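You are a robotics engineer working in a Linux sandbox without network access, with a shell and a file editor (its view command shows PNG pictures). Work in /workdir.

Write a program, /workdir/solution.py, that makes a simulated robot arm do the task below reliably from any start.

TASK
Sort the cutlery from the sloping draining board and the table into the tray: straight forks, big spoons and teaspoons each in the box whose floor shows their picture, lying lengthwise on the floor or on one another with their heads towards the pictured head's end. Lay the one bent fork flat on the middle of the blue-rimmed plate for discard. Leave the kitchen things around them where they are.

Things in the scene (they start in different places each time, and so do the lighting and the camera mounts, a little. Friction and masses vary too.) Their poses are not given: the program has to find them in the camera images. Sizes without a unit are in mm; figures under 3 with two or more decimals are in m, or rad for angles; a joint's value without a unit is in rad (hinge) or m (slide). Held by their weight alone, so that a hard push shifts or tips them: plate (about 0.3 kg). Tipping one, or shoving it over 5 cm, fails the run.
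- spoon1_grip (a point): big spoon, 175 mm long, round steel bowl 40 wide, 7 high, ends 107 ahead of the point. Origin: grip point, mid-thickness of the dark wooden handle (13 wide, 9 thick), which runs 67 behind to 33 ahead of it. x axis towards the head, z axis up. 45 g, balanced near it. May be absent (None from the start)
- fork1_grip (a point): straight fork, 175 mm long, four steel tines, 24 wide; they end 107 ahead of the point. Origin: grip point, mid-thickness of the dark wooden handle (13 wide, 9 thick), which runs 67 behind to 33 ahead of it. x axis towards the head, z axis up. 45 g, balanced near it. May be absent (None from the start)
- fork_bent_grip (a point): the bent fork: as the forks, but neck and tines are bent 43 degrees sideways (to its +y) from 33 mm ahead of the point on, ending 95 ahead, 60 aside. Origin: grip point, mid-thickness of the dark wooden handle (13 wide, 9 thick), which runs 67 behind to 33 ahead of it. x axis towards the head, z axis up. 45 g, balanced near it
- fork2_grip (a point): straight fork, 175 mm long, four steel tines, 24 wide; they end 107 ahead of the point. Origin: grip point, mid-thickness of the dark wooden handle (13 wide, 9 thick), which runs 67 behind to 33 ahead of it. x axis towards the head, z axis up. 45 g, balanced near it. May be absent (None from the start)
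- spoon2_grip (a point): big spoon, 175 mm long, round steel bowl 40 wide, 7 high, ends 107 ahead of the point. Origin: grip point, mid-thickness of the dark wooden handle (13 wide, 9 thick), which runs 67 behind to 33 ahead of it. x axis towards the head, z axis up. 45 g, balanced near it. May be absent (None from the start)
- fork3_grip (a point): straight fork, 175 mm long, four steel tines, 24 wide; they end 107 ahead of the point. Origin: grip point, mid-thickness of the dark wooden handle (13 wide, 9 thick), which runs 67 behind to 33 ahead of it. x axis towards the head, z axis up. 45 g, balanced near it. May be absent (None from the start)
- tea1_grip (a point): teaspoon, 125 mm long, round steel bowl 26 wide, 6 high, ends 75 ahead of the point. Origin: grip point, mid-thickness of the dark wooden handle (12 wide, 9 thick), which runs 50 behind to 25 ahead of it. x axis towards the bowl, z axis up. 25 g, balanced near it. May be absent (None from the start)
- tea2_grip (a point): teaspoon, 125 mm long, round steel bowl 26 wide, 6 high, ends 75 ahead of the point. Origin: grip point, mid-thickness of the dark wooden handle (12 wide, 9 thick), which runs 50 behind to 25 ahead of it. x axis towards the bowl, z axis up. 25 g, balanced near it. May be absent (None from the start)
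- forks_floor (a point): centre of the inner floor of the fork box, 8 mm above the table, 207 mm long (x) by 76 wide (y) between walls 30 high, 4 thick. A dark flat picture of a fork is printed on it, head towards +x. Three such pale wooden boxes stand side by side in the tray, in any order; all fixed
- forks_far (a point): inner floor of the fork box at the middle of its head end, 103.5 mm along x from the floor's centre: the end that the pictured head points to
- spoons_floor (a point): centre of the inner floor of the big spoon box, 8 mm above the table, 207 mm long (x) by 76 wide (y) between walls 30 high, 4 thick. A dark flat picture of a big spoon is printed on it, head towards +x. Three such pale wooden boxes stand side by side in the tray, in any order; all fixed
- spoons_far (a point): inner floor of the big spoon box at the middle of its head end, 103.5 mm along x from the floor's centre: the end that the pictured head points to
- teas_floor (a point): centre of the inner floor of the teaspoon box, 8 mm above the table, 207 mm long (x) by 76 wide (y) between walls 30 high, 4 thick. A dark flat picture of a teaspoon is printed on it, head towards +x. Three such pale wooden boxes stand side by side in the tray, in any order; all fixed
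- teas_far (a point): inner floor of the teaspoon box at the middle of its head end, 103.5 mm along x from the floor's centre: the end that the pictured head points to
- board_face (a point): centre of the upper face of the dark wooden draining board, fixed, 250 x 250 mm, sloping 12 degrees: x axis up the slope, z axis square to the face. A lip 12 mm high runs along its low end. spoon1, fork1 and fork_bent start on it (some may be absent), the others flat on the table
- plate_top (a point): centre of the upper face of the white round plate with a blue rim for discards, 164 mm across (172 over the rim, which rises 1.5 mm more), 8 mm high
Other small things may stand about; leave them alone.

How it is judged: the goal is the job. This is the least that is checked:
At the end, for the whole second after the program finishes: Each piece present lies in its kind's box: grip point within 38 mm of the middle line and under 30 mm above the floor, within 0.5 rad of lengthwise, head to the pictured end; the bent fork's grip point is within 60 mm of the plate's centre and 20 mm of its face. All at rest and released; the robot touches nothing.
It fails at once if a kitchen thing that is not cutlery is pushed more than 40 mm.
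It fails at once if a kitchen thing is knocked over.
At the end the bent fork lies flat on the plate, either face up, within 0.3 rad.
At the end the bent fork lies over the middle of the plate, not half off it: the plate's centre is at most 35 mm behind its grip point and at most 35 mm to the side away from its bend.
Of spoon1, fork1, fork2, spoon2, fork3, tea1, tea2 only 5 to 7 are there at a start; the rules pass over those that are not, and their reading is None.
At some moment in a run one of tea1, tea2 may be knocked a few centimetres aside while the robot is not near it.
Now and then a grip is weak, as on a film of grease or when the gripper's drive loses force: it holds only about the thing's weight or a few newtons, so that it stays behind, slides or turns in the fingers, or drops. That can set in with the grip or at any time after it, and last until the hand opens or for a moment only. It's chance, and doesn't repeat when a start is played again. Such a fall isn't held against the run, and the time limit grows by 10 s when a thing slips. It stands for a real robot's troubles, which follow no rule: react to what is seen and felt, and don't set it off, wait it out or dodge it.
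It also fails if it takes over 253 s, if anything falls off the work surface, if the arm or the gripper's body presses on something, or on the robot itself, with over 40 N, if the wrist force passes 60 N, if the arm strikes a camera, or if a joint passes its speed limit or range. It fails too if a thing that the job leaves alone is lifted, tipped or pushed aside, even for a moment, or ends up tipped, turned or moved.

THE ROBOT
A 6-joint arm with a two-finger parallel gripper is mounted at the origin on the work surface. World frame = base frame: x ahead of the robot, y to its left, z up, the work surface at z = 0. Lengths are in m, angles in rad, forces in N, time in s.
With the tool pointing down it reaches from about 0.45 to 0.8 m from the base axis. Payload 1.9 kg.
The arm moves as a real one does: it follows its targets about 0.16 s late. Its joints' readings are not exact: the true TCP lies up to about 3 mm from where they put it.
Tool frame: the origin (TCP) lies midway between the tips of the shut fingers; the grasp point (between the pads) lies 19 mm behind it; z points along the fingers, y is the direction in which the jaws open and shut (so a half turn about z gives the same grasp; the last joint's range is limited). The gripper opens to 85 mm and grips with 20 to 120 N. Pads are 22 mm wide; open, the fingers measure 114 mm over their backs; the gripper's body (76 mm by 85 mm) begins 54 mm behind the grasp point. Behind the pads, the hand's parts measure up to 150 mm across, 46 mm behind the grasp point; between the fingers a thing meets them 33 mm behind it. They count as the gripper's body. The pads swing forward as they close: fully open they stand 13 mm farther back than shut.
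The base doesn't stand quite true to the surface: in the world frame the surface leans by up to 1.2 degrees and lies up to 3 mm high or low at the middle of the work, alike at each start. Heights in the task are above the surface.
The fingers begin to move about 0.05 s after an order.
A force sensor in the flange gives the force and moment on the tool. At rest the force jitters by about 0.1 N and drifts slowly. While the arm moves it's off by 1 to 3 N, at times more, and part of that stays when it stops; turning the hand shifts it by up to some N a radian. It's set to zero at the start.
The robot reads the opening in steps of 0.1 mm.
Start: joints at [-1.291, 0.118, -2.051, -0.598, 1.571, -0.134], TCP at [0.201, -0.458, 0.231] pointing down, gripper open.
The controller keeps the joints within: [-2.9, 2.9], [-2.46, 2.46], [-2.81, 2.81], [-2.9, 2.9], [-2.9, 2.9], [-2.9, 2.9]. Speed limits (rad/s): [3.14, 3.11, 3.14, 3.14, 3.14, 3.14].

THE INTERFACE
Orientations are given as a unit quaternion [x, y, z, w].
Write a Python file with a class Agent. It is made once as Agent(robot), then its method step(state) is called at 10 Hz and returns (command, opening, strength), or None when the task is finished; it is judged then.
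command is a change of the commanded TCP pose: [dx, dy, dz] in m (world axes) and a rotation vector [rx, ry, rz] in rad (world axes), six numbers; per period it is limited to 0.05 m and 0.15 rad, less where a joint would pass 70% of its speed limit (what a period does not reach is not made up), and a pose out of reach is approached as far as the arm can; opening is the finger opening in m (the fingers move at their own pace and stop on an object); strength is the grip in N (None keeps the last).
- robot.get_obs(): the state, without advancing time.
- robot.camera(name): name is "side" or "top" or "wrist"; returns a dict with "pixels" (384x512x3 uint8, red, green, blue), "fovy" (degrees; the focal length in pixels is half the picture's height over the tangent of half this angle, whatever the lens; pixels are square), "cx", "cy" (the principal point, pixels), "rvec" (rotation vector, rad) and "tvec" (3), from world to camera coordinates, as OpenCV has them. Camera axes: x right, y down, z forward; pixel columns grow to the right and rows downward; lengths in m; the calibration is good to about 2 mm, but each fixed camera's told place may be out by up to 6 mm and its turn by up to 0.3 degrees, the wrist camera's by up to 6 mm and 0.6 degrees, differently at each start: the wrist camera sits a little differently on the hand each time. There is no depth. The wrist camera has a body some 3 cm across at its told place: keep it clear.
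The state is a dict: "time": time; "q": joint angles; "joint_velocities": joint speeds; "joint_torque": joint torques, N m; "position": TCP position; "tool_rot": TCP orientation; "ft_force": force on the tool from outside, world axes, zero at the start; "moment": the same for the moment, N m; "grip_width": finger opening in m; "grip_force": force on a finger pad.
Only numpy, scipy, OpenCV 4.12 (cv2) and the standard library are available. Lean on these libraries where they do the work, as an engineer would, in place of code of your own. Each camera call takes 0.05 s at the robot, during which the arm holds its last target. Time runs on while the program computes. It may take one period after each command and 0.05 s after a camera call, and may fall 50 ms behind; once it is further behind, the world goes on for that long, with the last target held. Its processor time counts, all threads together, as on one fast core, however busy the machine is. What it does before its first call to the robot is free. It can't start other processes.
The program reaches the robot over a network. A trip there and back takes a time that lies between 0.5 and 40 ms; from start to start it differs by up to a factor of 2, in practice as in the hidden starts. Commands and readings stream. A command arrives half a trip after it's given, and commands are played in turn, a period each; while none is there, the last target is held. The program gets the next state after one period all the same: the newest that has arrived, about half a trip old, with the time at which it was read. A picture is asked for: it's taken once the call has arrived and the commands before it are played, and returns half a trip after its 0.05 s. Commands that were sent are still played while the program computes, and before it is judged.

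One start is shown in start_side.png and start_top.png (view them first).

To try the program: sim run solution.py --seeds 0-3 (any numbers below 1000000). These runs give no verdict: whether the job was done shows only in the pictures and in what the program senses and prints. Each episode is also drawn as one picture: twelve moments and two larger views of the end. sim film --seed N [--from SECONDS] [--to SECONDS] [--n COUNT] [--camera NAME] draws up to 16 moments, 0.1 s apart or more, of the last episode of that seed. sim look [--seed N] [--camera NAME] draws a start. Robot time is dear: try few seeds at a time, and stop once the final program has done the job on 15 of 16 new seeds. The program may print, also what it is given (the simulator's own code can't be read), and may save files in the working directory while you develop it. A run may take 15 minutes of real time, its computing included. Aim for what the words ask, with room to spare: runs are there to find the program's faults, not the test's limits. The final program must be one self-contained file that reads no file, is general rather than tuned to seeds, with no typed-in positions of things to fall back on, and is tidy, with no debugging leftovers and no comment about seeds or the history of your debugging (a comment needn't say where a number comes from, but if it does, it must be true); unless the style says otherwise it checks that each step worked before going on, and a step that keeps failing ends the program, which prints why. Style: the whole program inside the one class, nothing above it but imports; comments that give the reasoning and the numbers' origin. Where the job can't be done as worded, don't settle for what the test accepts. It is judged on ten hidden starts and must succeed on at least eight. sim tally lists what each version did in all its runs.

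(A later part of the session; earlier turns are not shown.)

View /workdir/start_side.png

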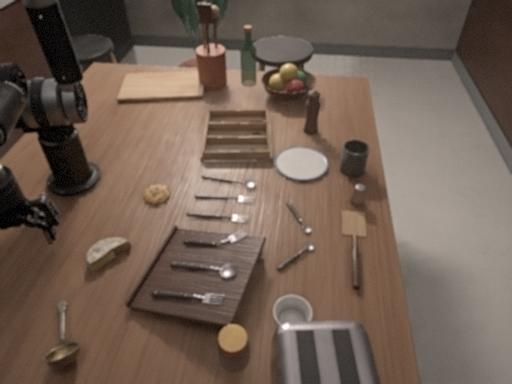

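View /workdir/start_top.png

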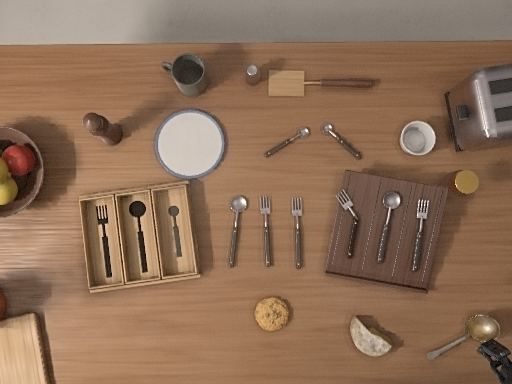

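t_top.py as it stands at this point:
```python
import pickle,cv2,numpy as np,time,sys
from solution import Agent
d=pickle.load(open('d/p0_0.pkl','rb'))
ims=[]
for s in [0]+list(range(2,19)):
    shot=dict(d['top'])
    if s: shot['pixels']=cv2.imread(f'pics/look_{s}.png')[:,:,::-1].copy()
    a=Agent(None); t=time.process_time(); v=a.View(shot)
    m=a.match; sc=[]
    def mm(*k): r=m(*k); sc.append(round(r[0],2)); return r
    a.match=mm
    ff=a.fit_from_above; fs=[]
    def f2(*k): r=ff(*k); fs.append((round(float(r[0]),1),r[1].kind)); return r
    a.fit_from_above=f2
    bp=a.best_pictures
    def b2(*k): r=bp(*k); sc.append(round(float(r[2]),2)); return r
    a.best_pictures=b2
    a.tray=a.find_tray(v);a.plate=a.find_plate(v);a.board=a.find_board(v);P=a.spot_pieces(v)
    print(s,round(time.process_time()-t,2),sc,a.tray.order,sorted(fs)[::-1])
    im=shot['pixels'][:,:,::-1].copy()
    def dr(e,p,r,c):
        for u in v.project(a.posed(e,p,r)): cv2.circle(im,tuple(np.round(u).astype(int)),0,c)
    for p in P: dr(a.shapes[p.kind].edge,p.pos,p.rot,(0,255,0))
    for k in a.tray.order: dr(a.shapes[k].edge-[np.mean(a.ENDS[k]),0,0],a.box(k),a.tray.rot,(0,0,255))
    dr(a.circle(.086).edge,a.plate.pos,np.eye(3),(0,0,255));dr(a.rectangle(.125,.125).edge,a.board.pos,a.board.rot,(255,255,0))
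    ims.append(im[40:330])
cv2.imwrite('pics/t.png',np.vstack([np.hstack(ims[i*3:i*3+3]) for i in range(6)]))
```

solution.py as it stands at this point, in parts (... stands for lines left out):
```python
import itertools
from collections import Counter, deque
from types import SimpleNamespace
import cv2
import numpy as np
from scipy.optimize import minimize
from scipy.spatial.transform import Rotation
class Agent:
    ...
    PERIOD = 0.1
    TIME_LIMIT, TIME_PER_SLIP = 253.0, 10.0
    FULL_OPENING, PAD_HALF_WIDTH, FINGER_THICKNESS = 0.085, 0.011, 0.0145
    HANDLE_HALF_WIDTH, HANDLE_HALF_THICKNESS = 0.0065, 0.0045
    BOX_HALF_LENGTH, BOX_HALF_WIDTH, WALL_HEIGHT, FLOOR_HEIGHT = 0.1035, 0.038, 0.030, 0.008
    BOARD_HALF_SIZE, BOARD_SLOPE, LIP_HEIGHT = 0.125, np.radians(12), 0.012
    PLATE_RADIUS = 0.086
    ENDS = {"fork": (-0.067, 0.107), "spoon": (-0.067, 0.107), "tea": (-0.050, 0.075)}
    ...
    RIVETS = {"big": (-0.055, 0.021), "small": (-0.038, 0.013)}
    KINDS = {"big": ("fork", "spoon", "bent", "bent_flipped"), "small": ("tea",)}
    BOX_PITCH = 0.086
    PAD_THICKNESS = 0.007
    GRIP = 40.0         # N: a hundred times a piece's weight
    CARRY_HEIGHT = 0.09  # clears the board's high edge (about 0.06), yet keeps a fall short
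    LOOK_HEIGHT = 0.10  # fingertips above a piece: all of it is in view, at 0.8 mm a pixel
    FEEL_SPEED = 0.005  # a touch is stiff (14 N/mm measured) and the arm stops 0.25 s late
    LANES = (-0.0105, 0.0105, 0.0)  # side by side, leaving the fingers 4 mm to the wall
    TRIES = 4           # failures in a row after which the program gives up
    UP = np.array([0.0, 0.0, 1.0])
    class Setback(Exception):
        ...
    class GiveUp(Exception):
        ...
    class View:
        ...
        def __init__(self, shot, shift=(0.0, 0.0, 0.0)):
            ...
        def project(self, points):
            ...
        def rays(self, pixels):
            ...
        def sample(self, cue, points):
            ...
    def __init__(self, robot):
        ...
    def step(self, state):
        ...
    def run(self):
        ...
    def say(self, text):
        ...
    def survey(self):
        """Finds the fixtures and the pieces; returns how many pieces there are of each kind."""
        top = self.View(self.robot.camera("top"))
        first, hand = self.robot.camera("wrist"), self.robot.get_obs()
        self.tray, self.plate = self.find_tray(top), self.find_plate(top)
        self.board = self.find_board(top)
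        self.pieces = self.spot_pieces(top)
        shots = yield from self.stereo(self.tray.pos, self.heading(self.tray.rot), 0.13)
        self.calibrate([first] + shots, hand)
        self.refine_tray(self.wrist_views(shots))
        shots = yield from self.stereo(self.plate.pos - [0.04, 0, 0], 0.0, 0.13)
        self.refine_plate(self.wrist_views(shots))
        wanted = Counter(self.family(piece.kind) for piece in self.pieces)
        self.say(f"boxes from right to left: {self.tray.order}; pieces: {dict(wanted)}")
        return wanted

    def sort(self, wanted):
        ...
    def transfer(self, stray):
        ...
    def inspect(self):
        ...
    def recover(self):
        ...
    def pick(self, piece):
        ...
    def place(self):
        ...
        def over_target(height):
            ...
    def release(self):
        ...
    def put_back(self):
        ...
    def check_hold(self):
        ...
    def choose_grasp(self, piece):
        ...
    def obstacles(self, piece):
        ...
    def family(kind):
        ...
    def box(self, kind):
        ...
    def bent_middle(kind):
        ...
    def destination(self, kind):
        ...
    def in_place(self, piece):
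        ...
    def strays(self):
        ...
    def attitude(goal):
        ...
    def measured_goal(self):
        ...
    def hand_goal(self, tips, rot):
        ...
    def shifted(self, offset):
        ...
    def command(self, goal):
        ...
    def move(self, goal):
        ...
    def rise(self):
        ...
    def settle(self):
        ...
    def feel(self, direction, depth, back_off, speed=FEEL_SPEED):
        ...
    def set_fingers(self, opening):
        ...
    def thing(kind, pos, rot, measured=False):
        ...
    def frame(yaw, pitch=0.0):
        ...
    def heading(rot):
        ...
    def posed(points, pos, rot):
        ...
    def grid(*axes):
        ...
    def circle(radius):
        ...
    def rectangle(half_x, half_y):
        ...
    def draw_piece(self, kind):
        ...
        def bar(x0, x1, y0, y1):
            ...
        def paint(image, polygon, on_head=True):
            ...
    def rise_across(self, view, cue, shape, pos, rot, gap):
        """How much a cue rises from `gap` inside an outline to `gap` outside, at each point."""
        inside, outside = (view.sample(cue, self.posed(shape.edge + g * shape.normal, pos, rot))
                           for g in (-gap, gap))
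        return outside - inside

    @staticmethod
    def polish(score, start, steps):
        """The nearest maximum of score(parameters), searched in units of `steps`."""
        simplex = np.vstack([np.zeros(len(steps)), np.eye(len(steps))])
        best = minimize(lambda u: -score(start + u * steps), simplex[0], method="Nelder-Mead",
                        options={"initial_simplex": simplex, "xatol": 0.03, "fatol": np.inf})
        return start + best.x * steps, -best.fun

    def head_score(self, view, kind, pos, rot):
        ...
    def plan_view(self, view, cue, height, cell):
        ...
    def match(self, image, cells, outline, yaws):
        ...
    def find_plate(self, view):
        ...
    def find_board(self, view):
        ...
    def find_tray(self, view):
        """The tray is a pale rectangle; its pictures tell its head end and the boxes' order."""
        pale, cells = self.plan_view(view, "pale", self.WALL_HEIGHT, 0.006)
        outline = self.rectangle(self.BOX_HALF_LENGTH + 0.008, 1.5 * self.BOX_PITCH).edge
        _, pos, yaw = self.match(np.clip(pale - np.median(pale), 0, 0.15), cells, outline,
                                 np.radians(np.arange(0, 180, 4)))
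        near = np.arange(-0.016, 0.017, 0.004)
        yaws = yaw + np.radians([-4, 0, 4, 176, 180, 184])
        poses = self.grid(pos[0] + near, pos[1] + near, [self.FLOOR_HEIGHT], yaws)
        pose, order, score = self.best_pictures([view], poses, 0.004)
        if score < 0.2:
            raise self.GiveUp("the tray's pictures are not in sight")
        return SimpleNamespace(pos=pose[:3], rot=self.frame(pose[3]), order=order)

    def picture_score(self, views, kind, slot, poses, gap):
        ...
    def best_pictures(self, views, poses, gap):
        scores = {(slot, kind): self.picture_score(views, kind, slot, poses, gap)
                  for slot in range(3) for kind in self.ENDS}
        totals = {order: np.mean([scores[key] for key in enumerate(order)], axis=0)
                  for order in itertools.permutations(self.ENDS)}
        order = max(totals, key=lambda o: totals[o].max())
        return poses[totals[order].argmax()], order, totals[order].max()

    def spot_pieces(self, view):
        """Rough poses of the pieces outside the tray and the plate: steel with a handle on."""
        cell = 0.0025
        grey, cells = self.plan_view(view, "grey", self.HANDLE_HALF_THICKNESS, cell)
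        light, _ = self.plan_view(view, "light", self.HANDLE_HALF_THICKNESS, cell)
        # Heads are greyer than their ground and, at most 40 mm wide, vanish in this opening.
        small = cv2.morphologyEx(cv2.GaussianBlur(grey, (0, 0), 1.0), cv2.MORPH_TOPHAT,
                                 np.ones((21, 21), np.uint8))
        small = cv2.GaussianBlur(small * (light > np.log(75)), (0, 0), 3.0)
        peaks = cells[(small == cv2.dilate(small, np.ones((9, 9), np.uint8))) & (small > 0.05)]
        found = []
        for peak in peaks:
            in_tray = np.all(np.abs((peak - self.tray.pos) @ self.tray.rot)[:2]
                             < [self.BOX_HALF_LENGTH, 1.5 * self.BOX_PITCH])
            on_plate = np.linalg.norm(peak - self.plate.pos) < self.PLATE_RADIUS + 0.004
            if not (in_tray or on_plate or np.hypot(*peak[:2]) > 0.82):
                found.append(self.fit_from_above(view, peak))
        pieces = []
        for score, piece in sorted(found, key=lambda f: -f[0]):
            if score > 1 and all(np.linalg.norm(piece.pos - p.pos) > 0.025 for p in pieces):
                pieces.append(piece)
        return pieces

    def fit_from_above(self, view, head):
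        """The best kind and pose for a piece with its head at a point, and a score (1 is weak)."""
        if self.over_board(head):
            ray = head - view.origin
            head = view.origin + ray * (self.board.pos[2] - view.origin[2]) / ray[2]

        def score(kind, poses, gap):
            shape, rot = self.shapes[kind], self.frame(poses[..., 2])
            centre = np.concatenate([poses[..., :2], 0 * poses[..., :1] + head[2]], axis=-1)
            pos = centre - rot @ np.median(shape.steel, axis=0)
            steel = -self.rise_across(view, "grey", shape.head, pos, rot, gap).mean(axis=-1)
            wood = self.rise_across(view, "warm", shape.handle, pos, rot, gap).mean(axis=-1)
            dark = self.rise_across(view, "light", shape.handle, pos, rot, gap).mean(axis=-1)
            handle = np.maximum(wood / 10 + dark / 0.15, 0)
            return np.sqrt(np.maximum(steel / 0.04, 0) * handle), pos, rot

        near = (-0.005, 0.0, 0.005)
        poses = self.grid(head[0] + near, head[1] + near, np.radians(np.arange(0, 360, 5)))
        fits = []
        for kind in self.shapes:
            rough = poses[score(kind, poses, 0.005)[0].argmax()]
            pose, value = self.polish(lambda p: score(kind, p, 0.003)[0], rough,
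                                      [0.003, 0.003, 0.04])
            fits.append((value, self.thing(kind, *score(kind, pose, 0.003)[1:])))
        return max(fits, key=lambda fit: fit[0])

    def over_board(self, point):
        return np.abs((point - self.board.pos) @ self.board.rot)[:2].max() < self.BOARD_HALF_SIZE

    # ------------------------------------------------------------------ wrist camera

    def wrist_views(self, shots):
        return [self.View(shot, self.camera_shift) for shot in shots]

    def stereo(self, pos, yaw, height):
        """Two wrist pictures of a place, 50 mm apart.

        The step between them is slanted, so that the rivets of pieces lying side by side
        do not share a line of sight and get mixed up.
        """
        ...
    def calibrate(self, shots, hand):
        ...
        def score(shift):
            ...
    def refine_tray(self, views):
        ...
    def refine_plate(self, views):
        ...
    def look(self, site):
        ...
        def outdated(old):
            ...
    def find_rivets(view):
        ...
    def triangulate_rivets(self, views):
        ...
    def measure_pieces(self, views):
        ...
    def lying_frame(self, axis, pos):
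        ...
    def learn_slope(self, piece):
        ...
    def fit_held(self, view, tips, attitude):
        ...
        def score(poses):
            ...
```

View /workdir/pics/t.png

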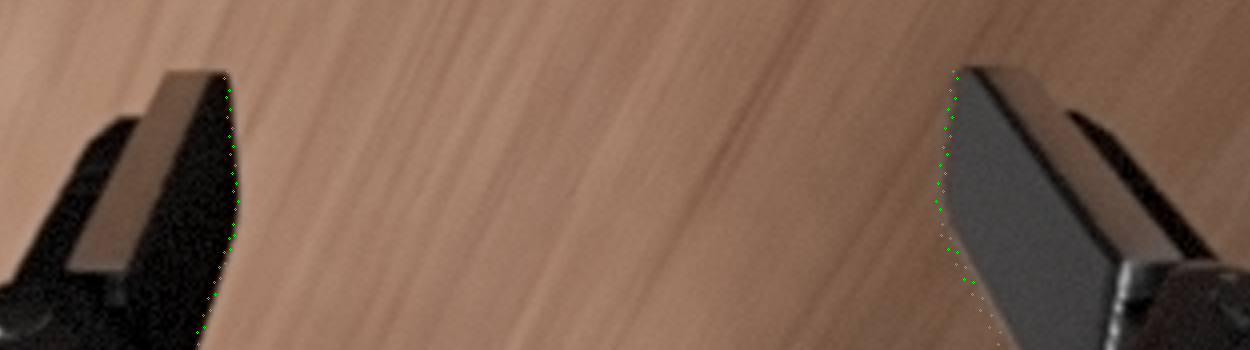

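```bash
cd /workdir; for s in $(seq 19 42); do sim look --seed $s --camera top | tail -1; done | tail -2; cat > v5.py <<'E'
import pickle,cv2,numpy as np
from solution import Agent
d=pickle.load(open('d/p0_0.pkl','rb'))
rows=[]
for s in (9,6,13,17,14):
    shot=dict(d['top']);shot['pixels']=cv2.imread(f'pics/look_{s}.png')[:,:,::-1].copy()
    v=Agent.View(shot); g=lambda x:cv2.cvtColor(np.clip(x*255,0,255).astype(np.uint8),8)
    p=v.cues['pale'];print(np.median(p))
    rows.append(np.hstack([shot['pixels'][:,:,::-1],g((p-np.median(p))*3+.5),g(v.cues['steel'])])[40:])
cv2.imwrite('pics/t.png',np.vstack(rows))
E
python3 v5.py
```

View /workdir/pics/t.png

```text
picture: /workdir/pics/look_42.png
picture: /workdir/pics/look_43.png
-0.0935238
-0.08370997
-0.10318237
-0.08847809
-0.107055016
```

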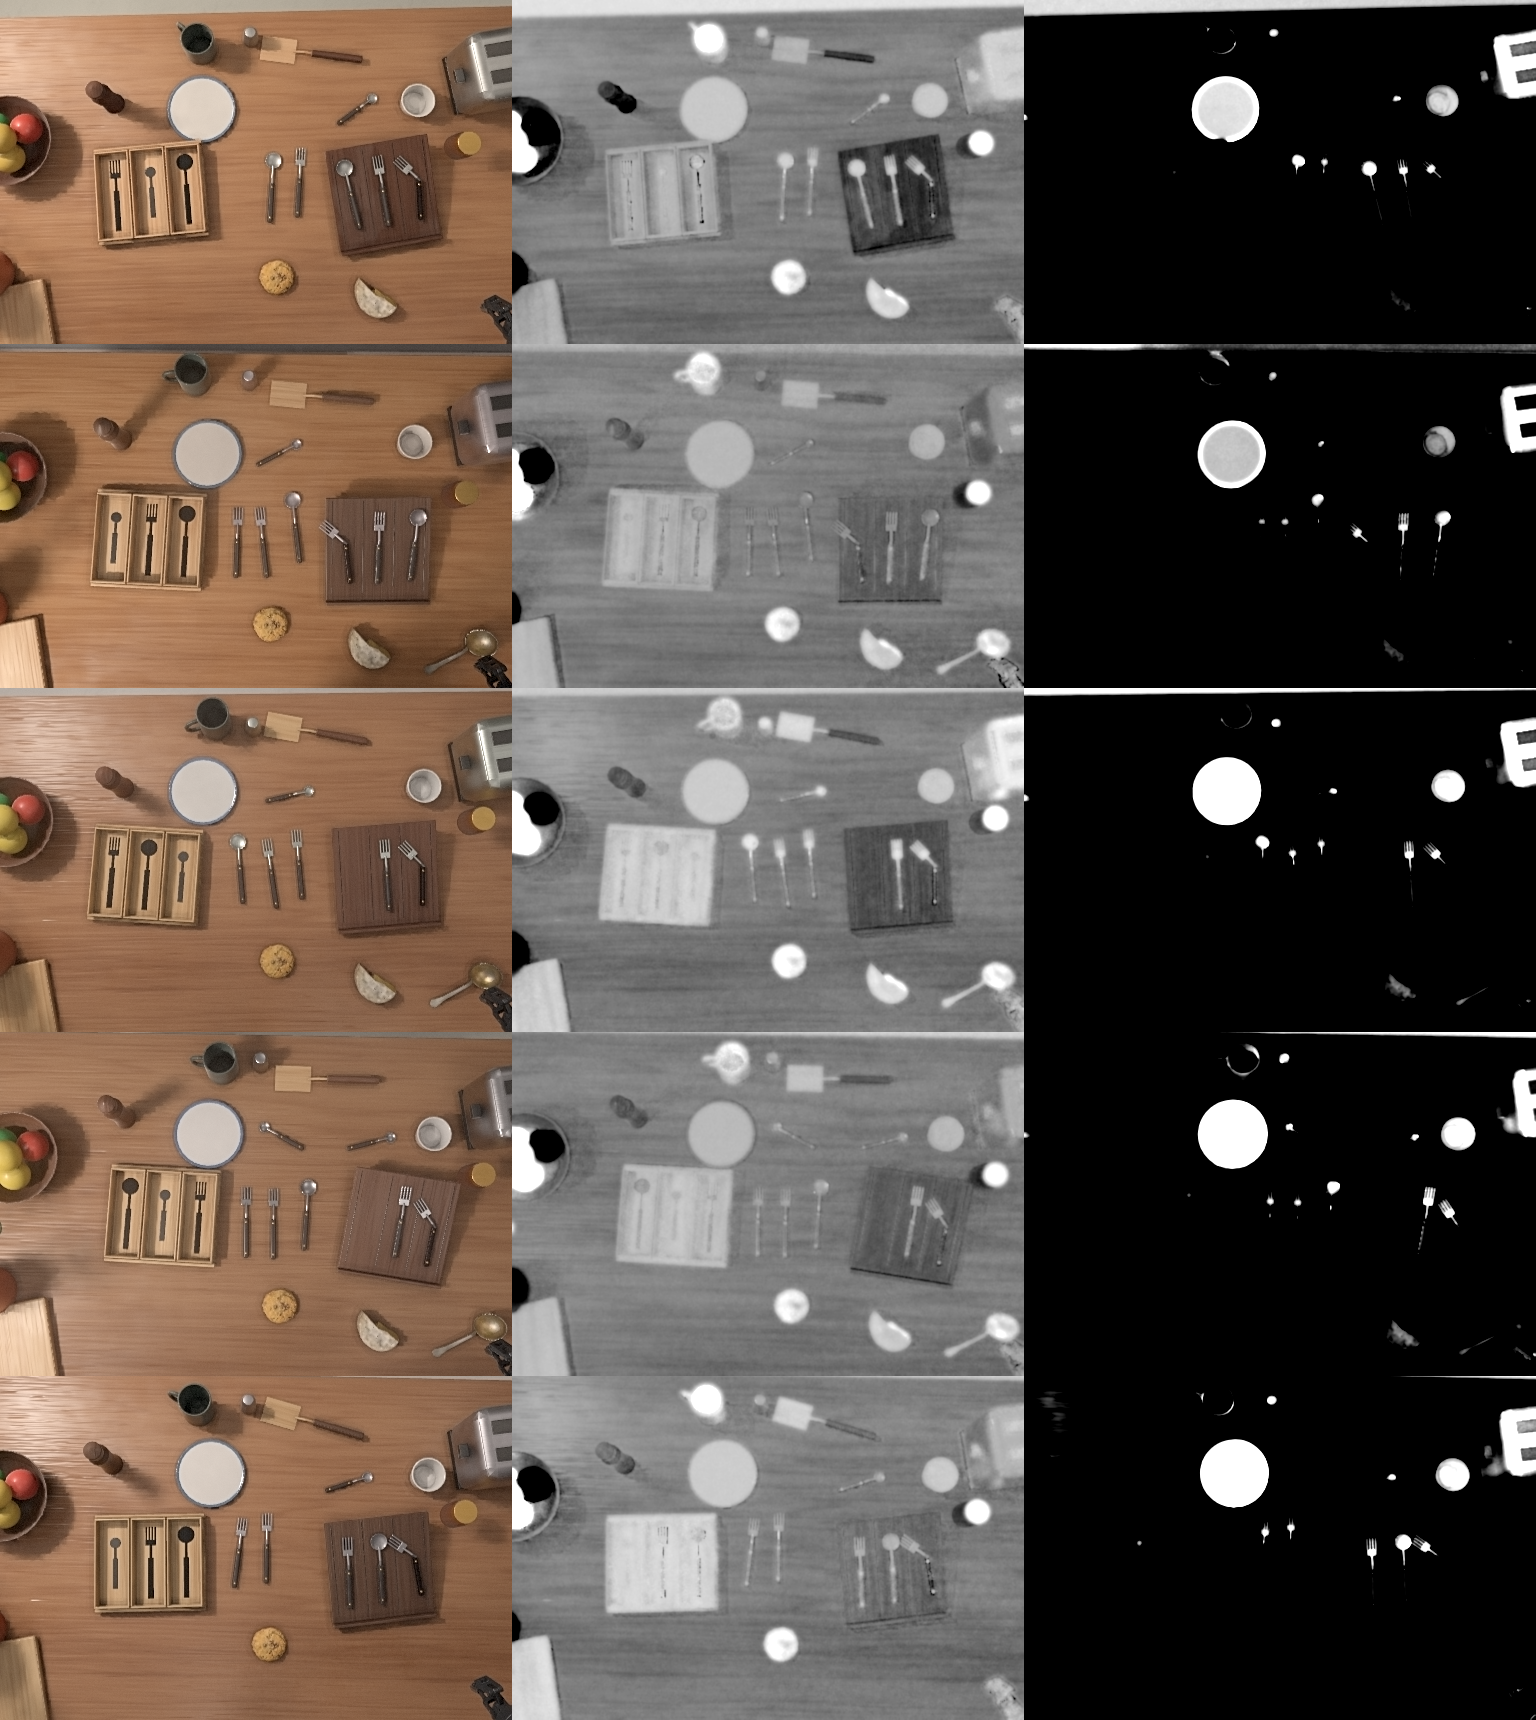

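```bash
cd /workdir; python3 - <<'E'
s=open('solution.py').read()
s=s.replace('''        _, pos, yaw = self.match(np.clip(pale - np.median(pale), 0, 0.15), cells, outline,
                                 np.radians(np.arange(0, 180, 4)))
        near = np.arange(-0.016, 0.017, 0.004)
''','''        pale = np.clip(pale - np.median(pale), 0, 0.08)
        pale[np.linalg.norm(cells - self.plate.pos, axis=-1) < self.PLATE_RADIUS + 0.01] = 0
        _, pos, yaw = self.match(pale, cells, outline, np.radians(np.arange(0, 180, 4)))
        near = np.arange(-0.02, 0.021, 0.005)
''')
s=s.replace('''        self.tray, self.plate = self.find_tray(top), self.find_plate(top)
''','''        self.plate = self.find_plate(top)
        self.tray = self.find_tray(top)
''')
a=s.index('    def spot_pieces'); b=s.index('    def over_board')
s=s[:a]+'''    def spot_pieces(self, view):
        """Rough poses of the pieces outside the tray and the plate: steel with a handle on."""
        grey, cells = self.plan_view(view, "grey", self.HANDLE_HALF_THICKNESS, 0.0025)
        light, _ = self.plan_view(view, "light", self.HANDLE_HALF_THICKNESS, 0.0025)
        # Heads are greyer than their ground and, at most 40 mm wide, vanish in this opening.
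        small = cv2.morphologyEx(cv2.GaussianBlur(grey, (0, 0), 1.0), cv2.MORPH_TOPHAT,
                                 np.ones((21, 21), np.uint8))
        small = cv2.GaussianBlur(small * (light > np.log(95)) * (grey > -0.2), (0, 0), 3.0)
        peaks = cells[(small == cv2.dilate(small, np.ones((9, 9), np.uint8))) & (small > 0.035)]
        found = []
        for peak in peaks:
            in_tray = np.all(np.abs((peak - self.tray.pos) @ self.tray.rot)[:2]
                             < [self.BOX_HALF_LENGTH, 1.5 * self.BOX_PITCH])
            on_plate = np.linalg.norm(peak - self.plate.pos) < self.PLATE_RADIUS + 0.004
            if not (in_tray or on_plate) and 0.3 < np.hypot(*peak[:2]) < 0.85:
                found.append(self.fit_from_above(view, peak))
        pieces = []
        for score, piece in sorted(found, key=lambda fit: -fit[0]):
            if score > 0.45 and not any(self.coincide(piece, other) for other in pieces):
                pieces.append(piece)
        return pieces

    def coincide(self, piece, other):
        """Whether most of a piece's outline lies within 12 mm of another's."""
        mine, theirs = (self.posed(self.shapes[p.kind].edge, p.pos, p.rot)[:, :2]
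                        for p in (piece, other))
        return np.median(np.linalg.norm(mine[:, None] - theirs, axis=-1).min(axis=1)) < 0.012

    def fit_from_above(self, view, head):
        """Score (0 to 1) and best kind and pose of a piece with its head at a point."""
        if self.over_board(head):
            ray = head - view.origin
            head = view.origin + ray * (self.board.pos[2] - view.origin[2]) / ray[2]

        def score(kind, poses, gap):
            shape, rot = self.shapes[kind], self.frame(poses[..., 2])
            centre = np.concatenate([poses[..., :2], 0 * poses[..., :1] + head[2]], axis=-1)
            pos = centre - rot @ shape.steel.mean(axis=0)
            greyer = -self.rise_across(view, "grey", shape.head, pos, rot, gap) / 0.05
            bright = view.sample("light", self.posed(shape.steel, pos, rot)) > np.log(95)
            # A handle is duller than the table, and duller or darker than the board. Each
            # point's say is capped, so that a strong edge on one side alone does not pass.
            handle = np.maximum(self.rise_across(view, "warm", shape.handle, pos, rot, gap) / 12,
                                self.rise_across(view, "light", shape.handle, pos, rot, gap) / 0.2)
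            parts = [np.tanh(part).mean(axis=-1).clip(0) for part in (greyer, handle)]
            return parts[0] * parts[1] * bright.mean(axis=-1), pos, rot

        near = (-0.005, 0.0, 0.005)
        poses = self.grid(head[0] + near, head[1] + near, np.radians(np.arange(0, 360, 5)))
        fits = []
        for kind in self.shapes:
            rough = poses[score(kind, poses, 0.006)[0].argmax()]
            pose, value = self.polish(lambda p: score(kind, p, 0.004)[0], rough,
                                      [0.003, 0.003, 0.04], 0.2)
            fits.append((value, self.thing(kind, *score(kind, pose, 0.004)[1:])))
        return max(fits, key=lambda fit: fit[0])

'''+s[b:]
s=s.replace('def polish(score, start, steps):','def polish(score, start, steps, precision=0.03):').replace('"xatol": 0.03','"xatol": precision')
open('solution.py','w').write(s)
s=open('t_top.py').read()
s=s.replace('a.tray=a.find_tray(v);a.plate=a.find_plate(v);','a.plate=a.find_plate(v);a.tray=a.find_tray(v);').replace('range(2,19))','range(2,19))+list(range(20,44))').replace('r[0]),1)','r[0]),2)').replace("a.tray.order,sorted(fs)[::-1]","len(P),' '.join(f'{x}{k[:2]}' for x,k in sorted(fs)[::-1])")
s=s.replace("cv2.imwrite('pics/t.png',np.vstack([np.hstack(ims[i*3:i*3+3]) for i in range(6)]))","for j in (0,1): cv2.imwrite(f'pics/t{j}.png',np.vstack([np.hstack(ims[j*21+i*3:j*21+i*3+3]) for i in range(7)]))").replace('im[40:330]','im[90:320]')
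open('t_top.py','w').write(s)
E
python3 t_top.py
```

View /workdir/pics/t0.png

View /workdir/pics/t1.png

```text
0 1.8 [0.95, 0.89, 0.76, 0.88] 7 0.97te 0.95fo 0.94te 0.94fo 0.87fo 0.84sp 0.8be 0.6te 0.59te 0.57te 0.51te 0.35fo 0.32te 0.25te 0.25te 0.24te 0.23sp 0.19te 0.18be 0.16te 0.15be 0.13te
2 1.36 [0.94, 0.94, 0.76, 0.89] 9 0.95sp 0.94te 0.94te 0.94fo 0.94fo 0.65fo 0.59be 0.54sp 0.5te 0.45te 0.34be 0.22te 0.2be 0.17be 0.16be 0.15te
3 1.57 [0.94, 0.95, 0.79, 0.83] 8 0.93sp 0.91te 0.91te 0.9fo 0.82sp 0.76be 0.74fo 0.73te 0.54sp 0.47te 0.44te 0.4te 0.24te 0.22te 0.22te 0.19sp 0.19be 0.17te
4 1.4 [0.92, 0.94, 0.75, 0.91] 6 0.93sp 0.92fo 0.9te 0.9fo 0.7fo 0.67be 0.49te 0.47te 0.44te 0.22sp 0.21be 0.18te 0.17te 0.17be 0.14be 0.11be
5 0.97 [0.96, 0.96, 0.87, 0.9] 6 0.91fo 0.9te 0.9fo 0.62fo 0.54be 0.53sp 0.17be 0.16be 0.15be 0.13te 0.1be
6 1.42 [0.96, 0.91, 0.75, 0.88] 8 0.93sp 0.91fo 0.88te 0.86fo 0.74sp 0.71be 0.7fo 0.46te 0.41te 0.31te 0.26te 0.21te 0.18te 0.17te 0.12te 0.11te
7 1.88 [0.96, 0.94, 0.79, 0.82] 7 0.94sp 0.93te 0.91fo 0.91fo 0.84be 0.81fo 0.8sp 0.58te 0.56te 0.53te 0.51te 0.5te 0.48te 0.47sp 0.35te 0.29te 0.26te 0.26te 0.25te 0.15te 0.13sp 0.11te
8 1.45 [0.96, 0.93, 0.84, 0.85] 8 0.94sp 0.93te 0.93fo 0.93fo 0.92te 0.75fo 0.71sp 0.52te 0.52te 0.49te 0.49be 0.2te 0.18be 0.15te 0.14te 0.14be 0.1te
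9 1.1 [0.93, 0.82, 0.83, 0.89] 6 0.96sp 0.94fo 0.93te 0.67te 0.67sp 0.6be 0.35te 0.3be 0.27te 0.19be 0.16te 0.16be 0.11te
10 1.27 [0.95, 0.96, 0.65, 0.91] 7 0.92sp 0.91te 0.89te 0.89fo 0.6te 0.57te 0.53te 0.51be 0.49te 0.23be 0.23be 0.19te 0.15te 0.14sp 0.12sp
11 1.49 [0.92, 0.86, 0.76, 1.0] 9 0.96te 0.96sp 0.96fo 0.95te 0.95fo 0.79be 0.73sp 0.71te 0.69fo 0.58sp 0.57te 0.38te 0.32te 0.27be 0.19fo 0.18te 0.18te 0.16be
12 1.48 [0.97, 0.95, 0.85, 0.89] 9 0.96sp 0.95te 0.95fo 0.95fo 0.94te 0.65te 0.59sp 0.59be 0.55fo 0.4te 0.34sp 0.27be 0.26te 0.26te 0.21sp 0.21be 0.18te 0.18be
13 1.09 [0.97, 0.97, 0.72, 0.88] 7 0.93sp 0.91fo 0.91fo 0.89te 0.68fo 0.66te 0.54be 0.52sp 0.22te 0.2be 0.16te 0.15te 0.13sp
14 0.98 [0.97, 0.97, 0.7, 0.91] 6 0.93fo 0.92te 0.92fo 0.7sp 0.7fo 0.52be 0.18te 0.17fo 0.15be 0.14be 0.13te 0.1be
15 1.36 [0.96, 0.98, 0.66, 0.89] 9 0.93sp 0.92te 0.92fo 0.9te 0.89fo 0.77be 0.7sp 0.65fo 0.46sp 0.37fo 0.27te 0.24te 0.21be 0.19te 0.18sp 0.13be
16 1.04 [0.93, 0.97, 0.84, 0.92] 7 0.96sp 0.95te 0.94te 0.93te 0.76sp 0.71fo 0.62be 0.29sp 0.19fo 0.18be 0.15be 0.13te
17 1.57 [0.97, 0.96, 0.61, 0.82] 8 0.89sp 0.87te 0.85te 0.85fo 0.82fo 0.69fo 0.59be 0.5te 0.49te 0.46sp 0.3te 0.3te 0.25te 0.24te 0.24be 0.16sp 0.15te 0.15sp 0.15be
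18 1.08 [0.95, 0.98, 0.65, 0.89] 8 0.95sp 0.94te 0.94fo 0.93te 0.72te 0.68fo 0.64sp 0.56be 0.55sp 0.17te 0.16be 0.14te 0.14te
20 1.24 [0.96, 0.93, 0.58, 0.91] 8 0.95sp 0.93te 0.92te 0.9fo 0.89fo 0.68fo 0.67be 0.56sp 0.5te 0.17be 0.17be 0.16te 0.15sp 0.12sp 0.1sp
21 1.03 [0.97, 0.96, 0.64, 0.88] 5 0.93fo 0.92te 0.85te 0.62sp 0.62fo 0.5te 0.45te 0.45be 0.22be 0.19be 0.16te 0.11be 0.11be
22 1.39 [0.97, 0.94, 0.46, 0.91] 8 0.94sp 0.92fo 0.9te 0.88fo 0.86te 0.73be 0.63fo 0.62sp 0.54te 0.44te 0.31te 0.3be 0.16te 0.15te 0.13sp 0.11sp 0.1te
23 1.38 [0.96, 0.94, 0.99, 0.82] 7 0.97sp 0.94fo 0.93fo 0.91fo 0.89be 0.83fo 0.78sp 0.59sp 0.4te 0.3te 0.29te 0.26fo 0.21te 0.21te 0.16be 0.11te 0.11sp
24 1.45 [0.95, 0.97, 0.73, 0.87] 8 0.95sp 0.92fo 0.91fo 0.9te 0.72sp 0.71te 0.68fo 0.68be 0.52te 0.5sp 0.41te 0.37te 0.21te 0.2be 0.17te 0.17be 0.16te 0.15be
25 1.45 [0.95, 0.97, 0.75, 0.89] 8 0.96sp 0.95te 0.94te 0.94fo 0.77fo 0.71sp 0.64be 0.6sp 0.58te 0.5te 0.4te 0.38te 0.35te 0.32te 0.24be 0.17be 0.16fo 0.14be
26 1.09 [0.95, 0.89, 0.62, 0.88] 7 0.91sp 0.88te 0.86fo 0.73te 0.63sp 0.59fo 0.53be 0.45sp 0.39fo 0.15te 0.15be 0.15be 0.12te
27 1.14 [0.96, 0.96, 0.68, 0.91] 8 0.94sp 0.93fo 0.91te 0.9te 0.9fo 0.67sp 0.65be 0.55fo 0.2te 0.19be 0.18te 0.17sp 0.16be 0.13be
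28 1.51 [0.95, 0.96, 0.72, 0.88] 7 0.94te 0.93fo 0.91fo 0.79te 0.72sp 0.72fo 0.69be 0.52sp 0.44te 0.35te 0.32fo 0.32fo 0.25te 0.19te 0.19te 0.17te 0.12be 0.1te
29 2.14 [0.94, 0.97, 0.73, 0.89] 8 0.96sp 0.94te 0.94fo 0.94fo 0.84sp 0.76sp 0.71fo 0.71be 0.6sp 0.58te 0.53te 0.53te 0.5te 0.46te 0.41te 0.35te 0.3be 0.23te 0.22te 0.21fo 0.2sp 0.19be 0.18te 0.18be 0.17te 0.11te 0.11be
30 1.61 [0.95, 0.94, 0.75, 0.91] 7 0.96te 0.96sp 0.96fo 0.8be 0.77fo 0.64sp 0.63te 0.57te 0.5te 0.5te 0.48fo 0.36te 0.34be 0.3te 0.24be 0.21be 0.2be 0.19te 0.11sp 0.09be
31 1.24 [0.96, 0.95, 0.8, 0.88] 8 0.96sp 0.96fo 0.94te 0.93fo 0.87be 0.74fo 0.71sp 0.63te 0.46fo 0.31te 0.27te 0.2sp 0.17be 0.16te 0.16te 0.14te
32 1.66 [0.95, 0.95, 0.73, 0.85] 7 0.92sp 0.92fo 0.91fo 0.9te 0.74be 0.72sp 0.7fo 0.52te 0.52te 0.45te 0.45te 0.45te 0.44te 0.38te 0.2be 0.19te 0.19te 0.18be 0.17te 0.15te 0.12sp
33 1.61 [0.96, 0.95, 0.59, 0.91] 9 0.97sp 0.95te 0.93fo 0.93fo 0.91te 0.91fo 0.79te 0.79sp 0.69fo 0.63be 0.52sp 0.47te 0.43te 0.4te 0.22te 0.2be 0.15te 0.14be 0.13te 0.13sp
34 1.8 [0.96, 0.94, 0.7, 0.91] 8 0.97sp 0.96te 0.94fo 0.94fo 0.92te 0.89fo 0.73fo 0.71be 0.59te 0.57te 0.55sp 0.51fo 0.49te 0.44fo 0.37te 0.37fo 0.28te 0.26te 0.26fo 0.25sp 0.25sp 0.18sp
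35 1.4 [0.93, 0.98, 0.63, 0.88] 8 0.91sp 0.88te 0.86fo 0.85te 0.84fo 0.68fo 0.56te 0.53be 0.48te 0.31te 0.24te 0.22te 0.15te 0.12te 0.12sp 0.12be 0.11te
36 1.31 [0.96, 0.96, 0.58, 0.9] 8 0.91sp 0.9te 0.9fo 0.89fo 0.87te 0.64be 0.62sp 0.62fo 0.42te 0.41te 0.36te 0.28te 0.27sp 0.19fo 0.13be 0.13be
37 1.21 [0.97, 0.94, 0.52, 0.87] 7 0.92fo 0.91te 0.91te 0.91fo 0.69be 0.68fo 0.57te 0.48te 0.37te 0.3te 0.16be 0.15sp 0.14te 0.13be 0.09be
38 1.72 [0.95, 0.95, 0.88, 0.84] 9 0.96sp 0.95te 0.91fo 0.89fo 0.87te 0.84sp 0.83te 0.79fo 0.68be 0.66te 0.49fo 0.36fo 0.32te 0.31sp 0.26te 0.24te 0.22te 0.21te 0.17te 0.17be 0.16be 0.15te
39 0.82 [0.95, 0.96, 0.64, 0.91] 6 0.95sp 0.93fo 0.91te 0.7be 0.63fo 0.57sp 0.18sp 0.16te 0.15te 0.15be
40 1.17 [0.93, 0.97, 0.67, 0.9] 6 0.96sp 0.93fo 0.92te 0.74sp 0.63fo 0.57be 0.54te 0.35te 0.34te 0.21be 0.2be 0.18te 0.16te 0.13sp 0.13be
41 1.34 [0.94, 0.95, 0.67, 0.86] 7 0.91te 0.88fo 0.88fo 0.87fo 0.77sp 0.66fo 0.6be 0.57sp 0.45te 0.29te 0.22te 0.22te 0.19te 0.18te 0.13te 0.12te 0.11te
42 1.74 [0.97, 0.93, 0.56, 0.9] 9 0.95sp 0.94fo 0.93fo 0.9te 0.83te 0.82te 0.64sp 0.59te 0.59te 0.58fo 0.5te 0.5te 0.47be 0.45fo 0.42te 0.31te 0.29te 0.22te 0.18sp 0.15fo 0.13te
43 1.02 [0.96, 0.93, 0.57, 0.92] 7 0.92sp 0.9fo 0.9fo 0.89te 0.88te 0.61fo 0.57be 0.34te 0.25te 0.17be 0.12te
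```

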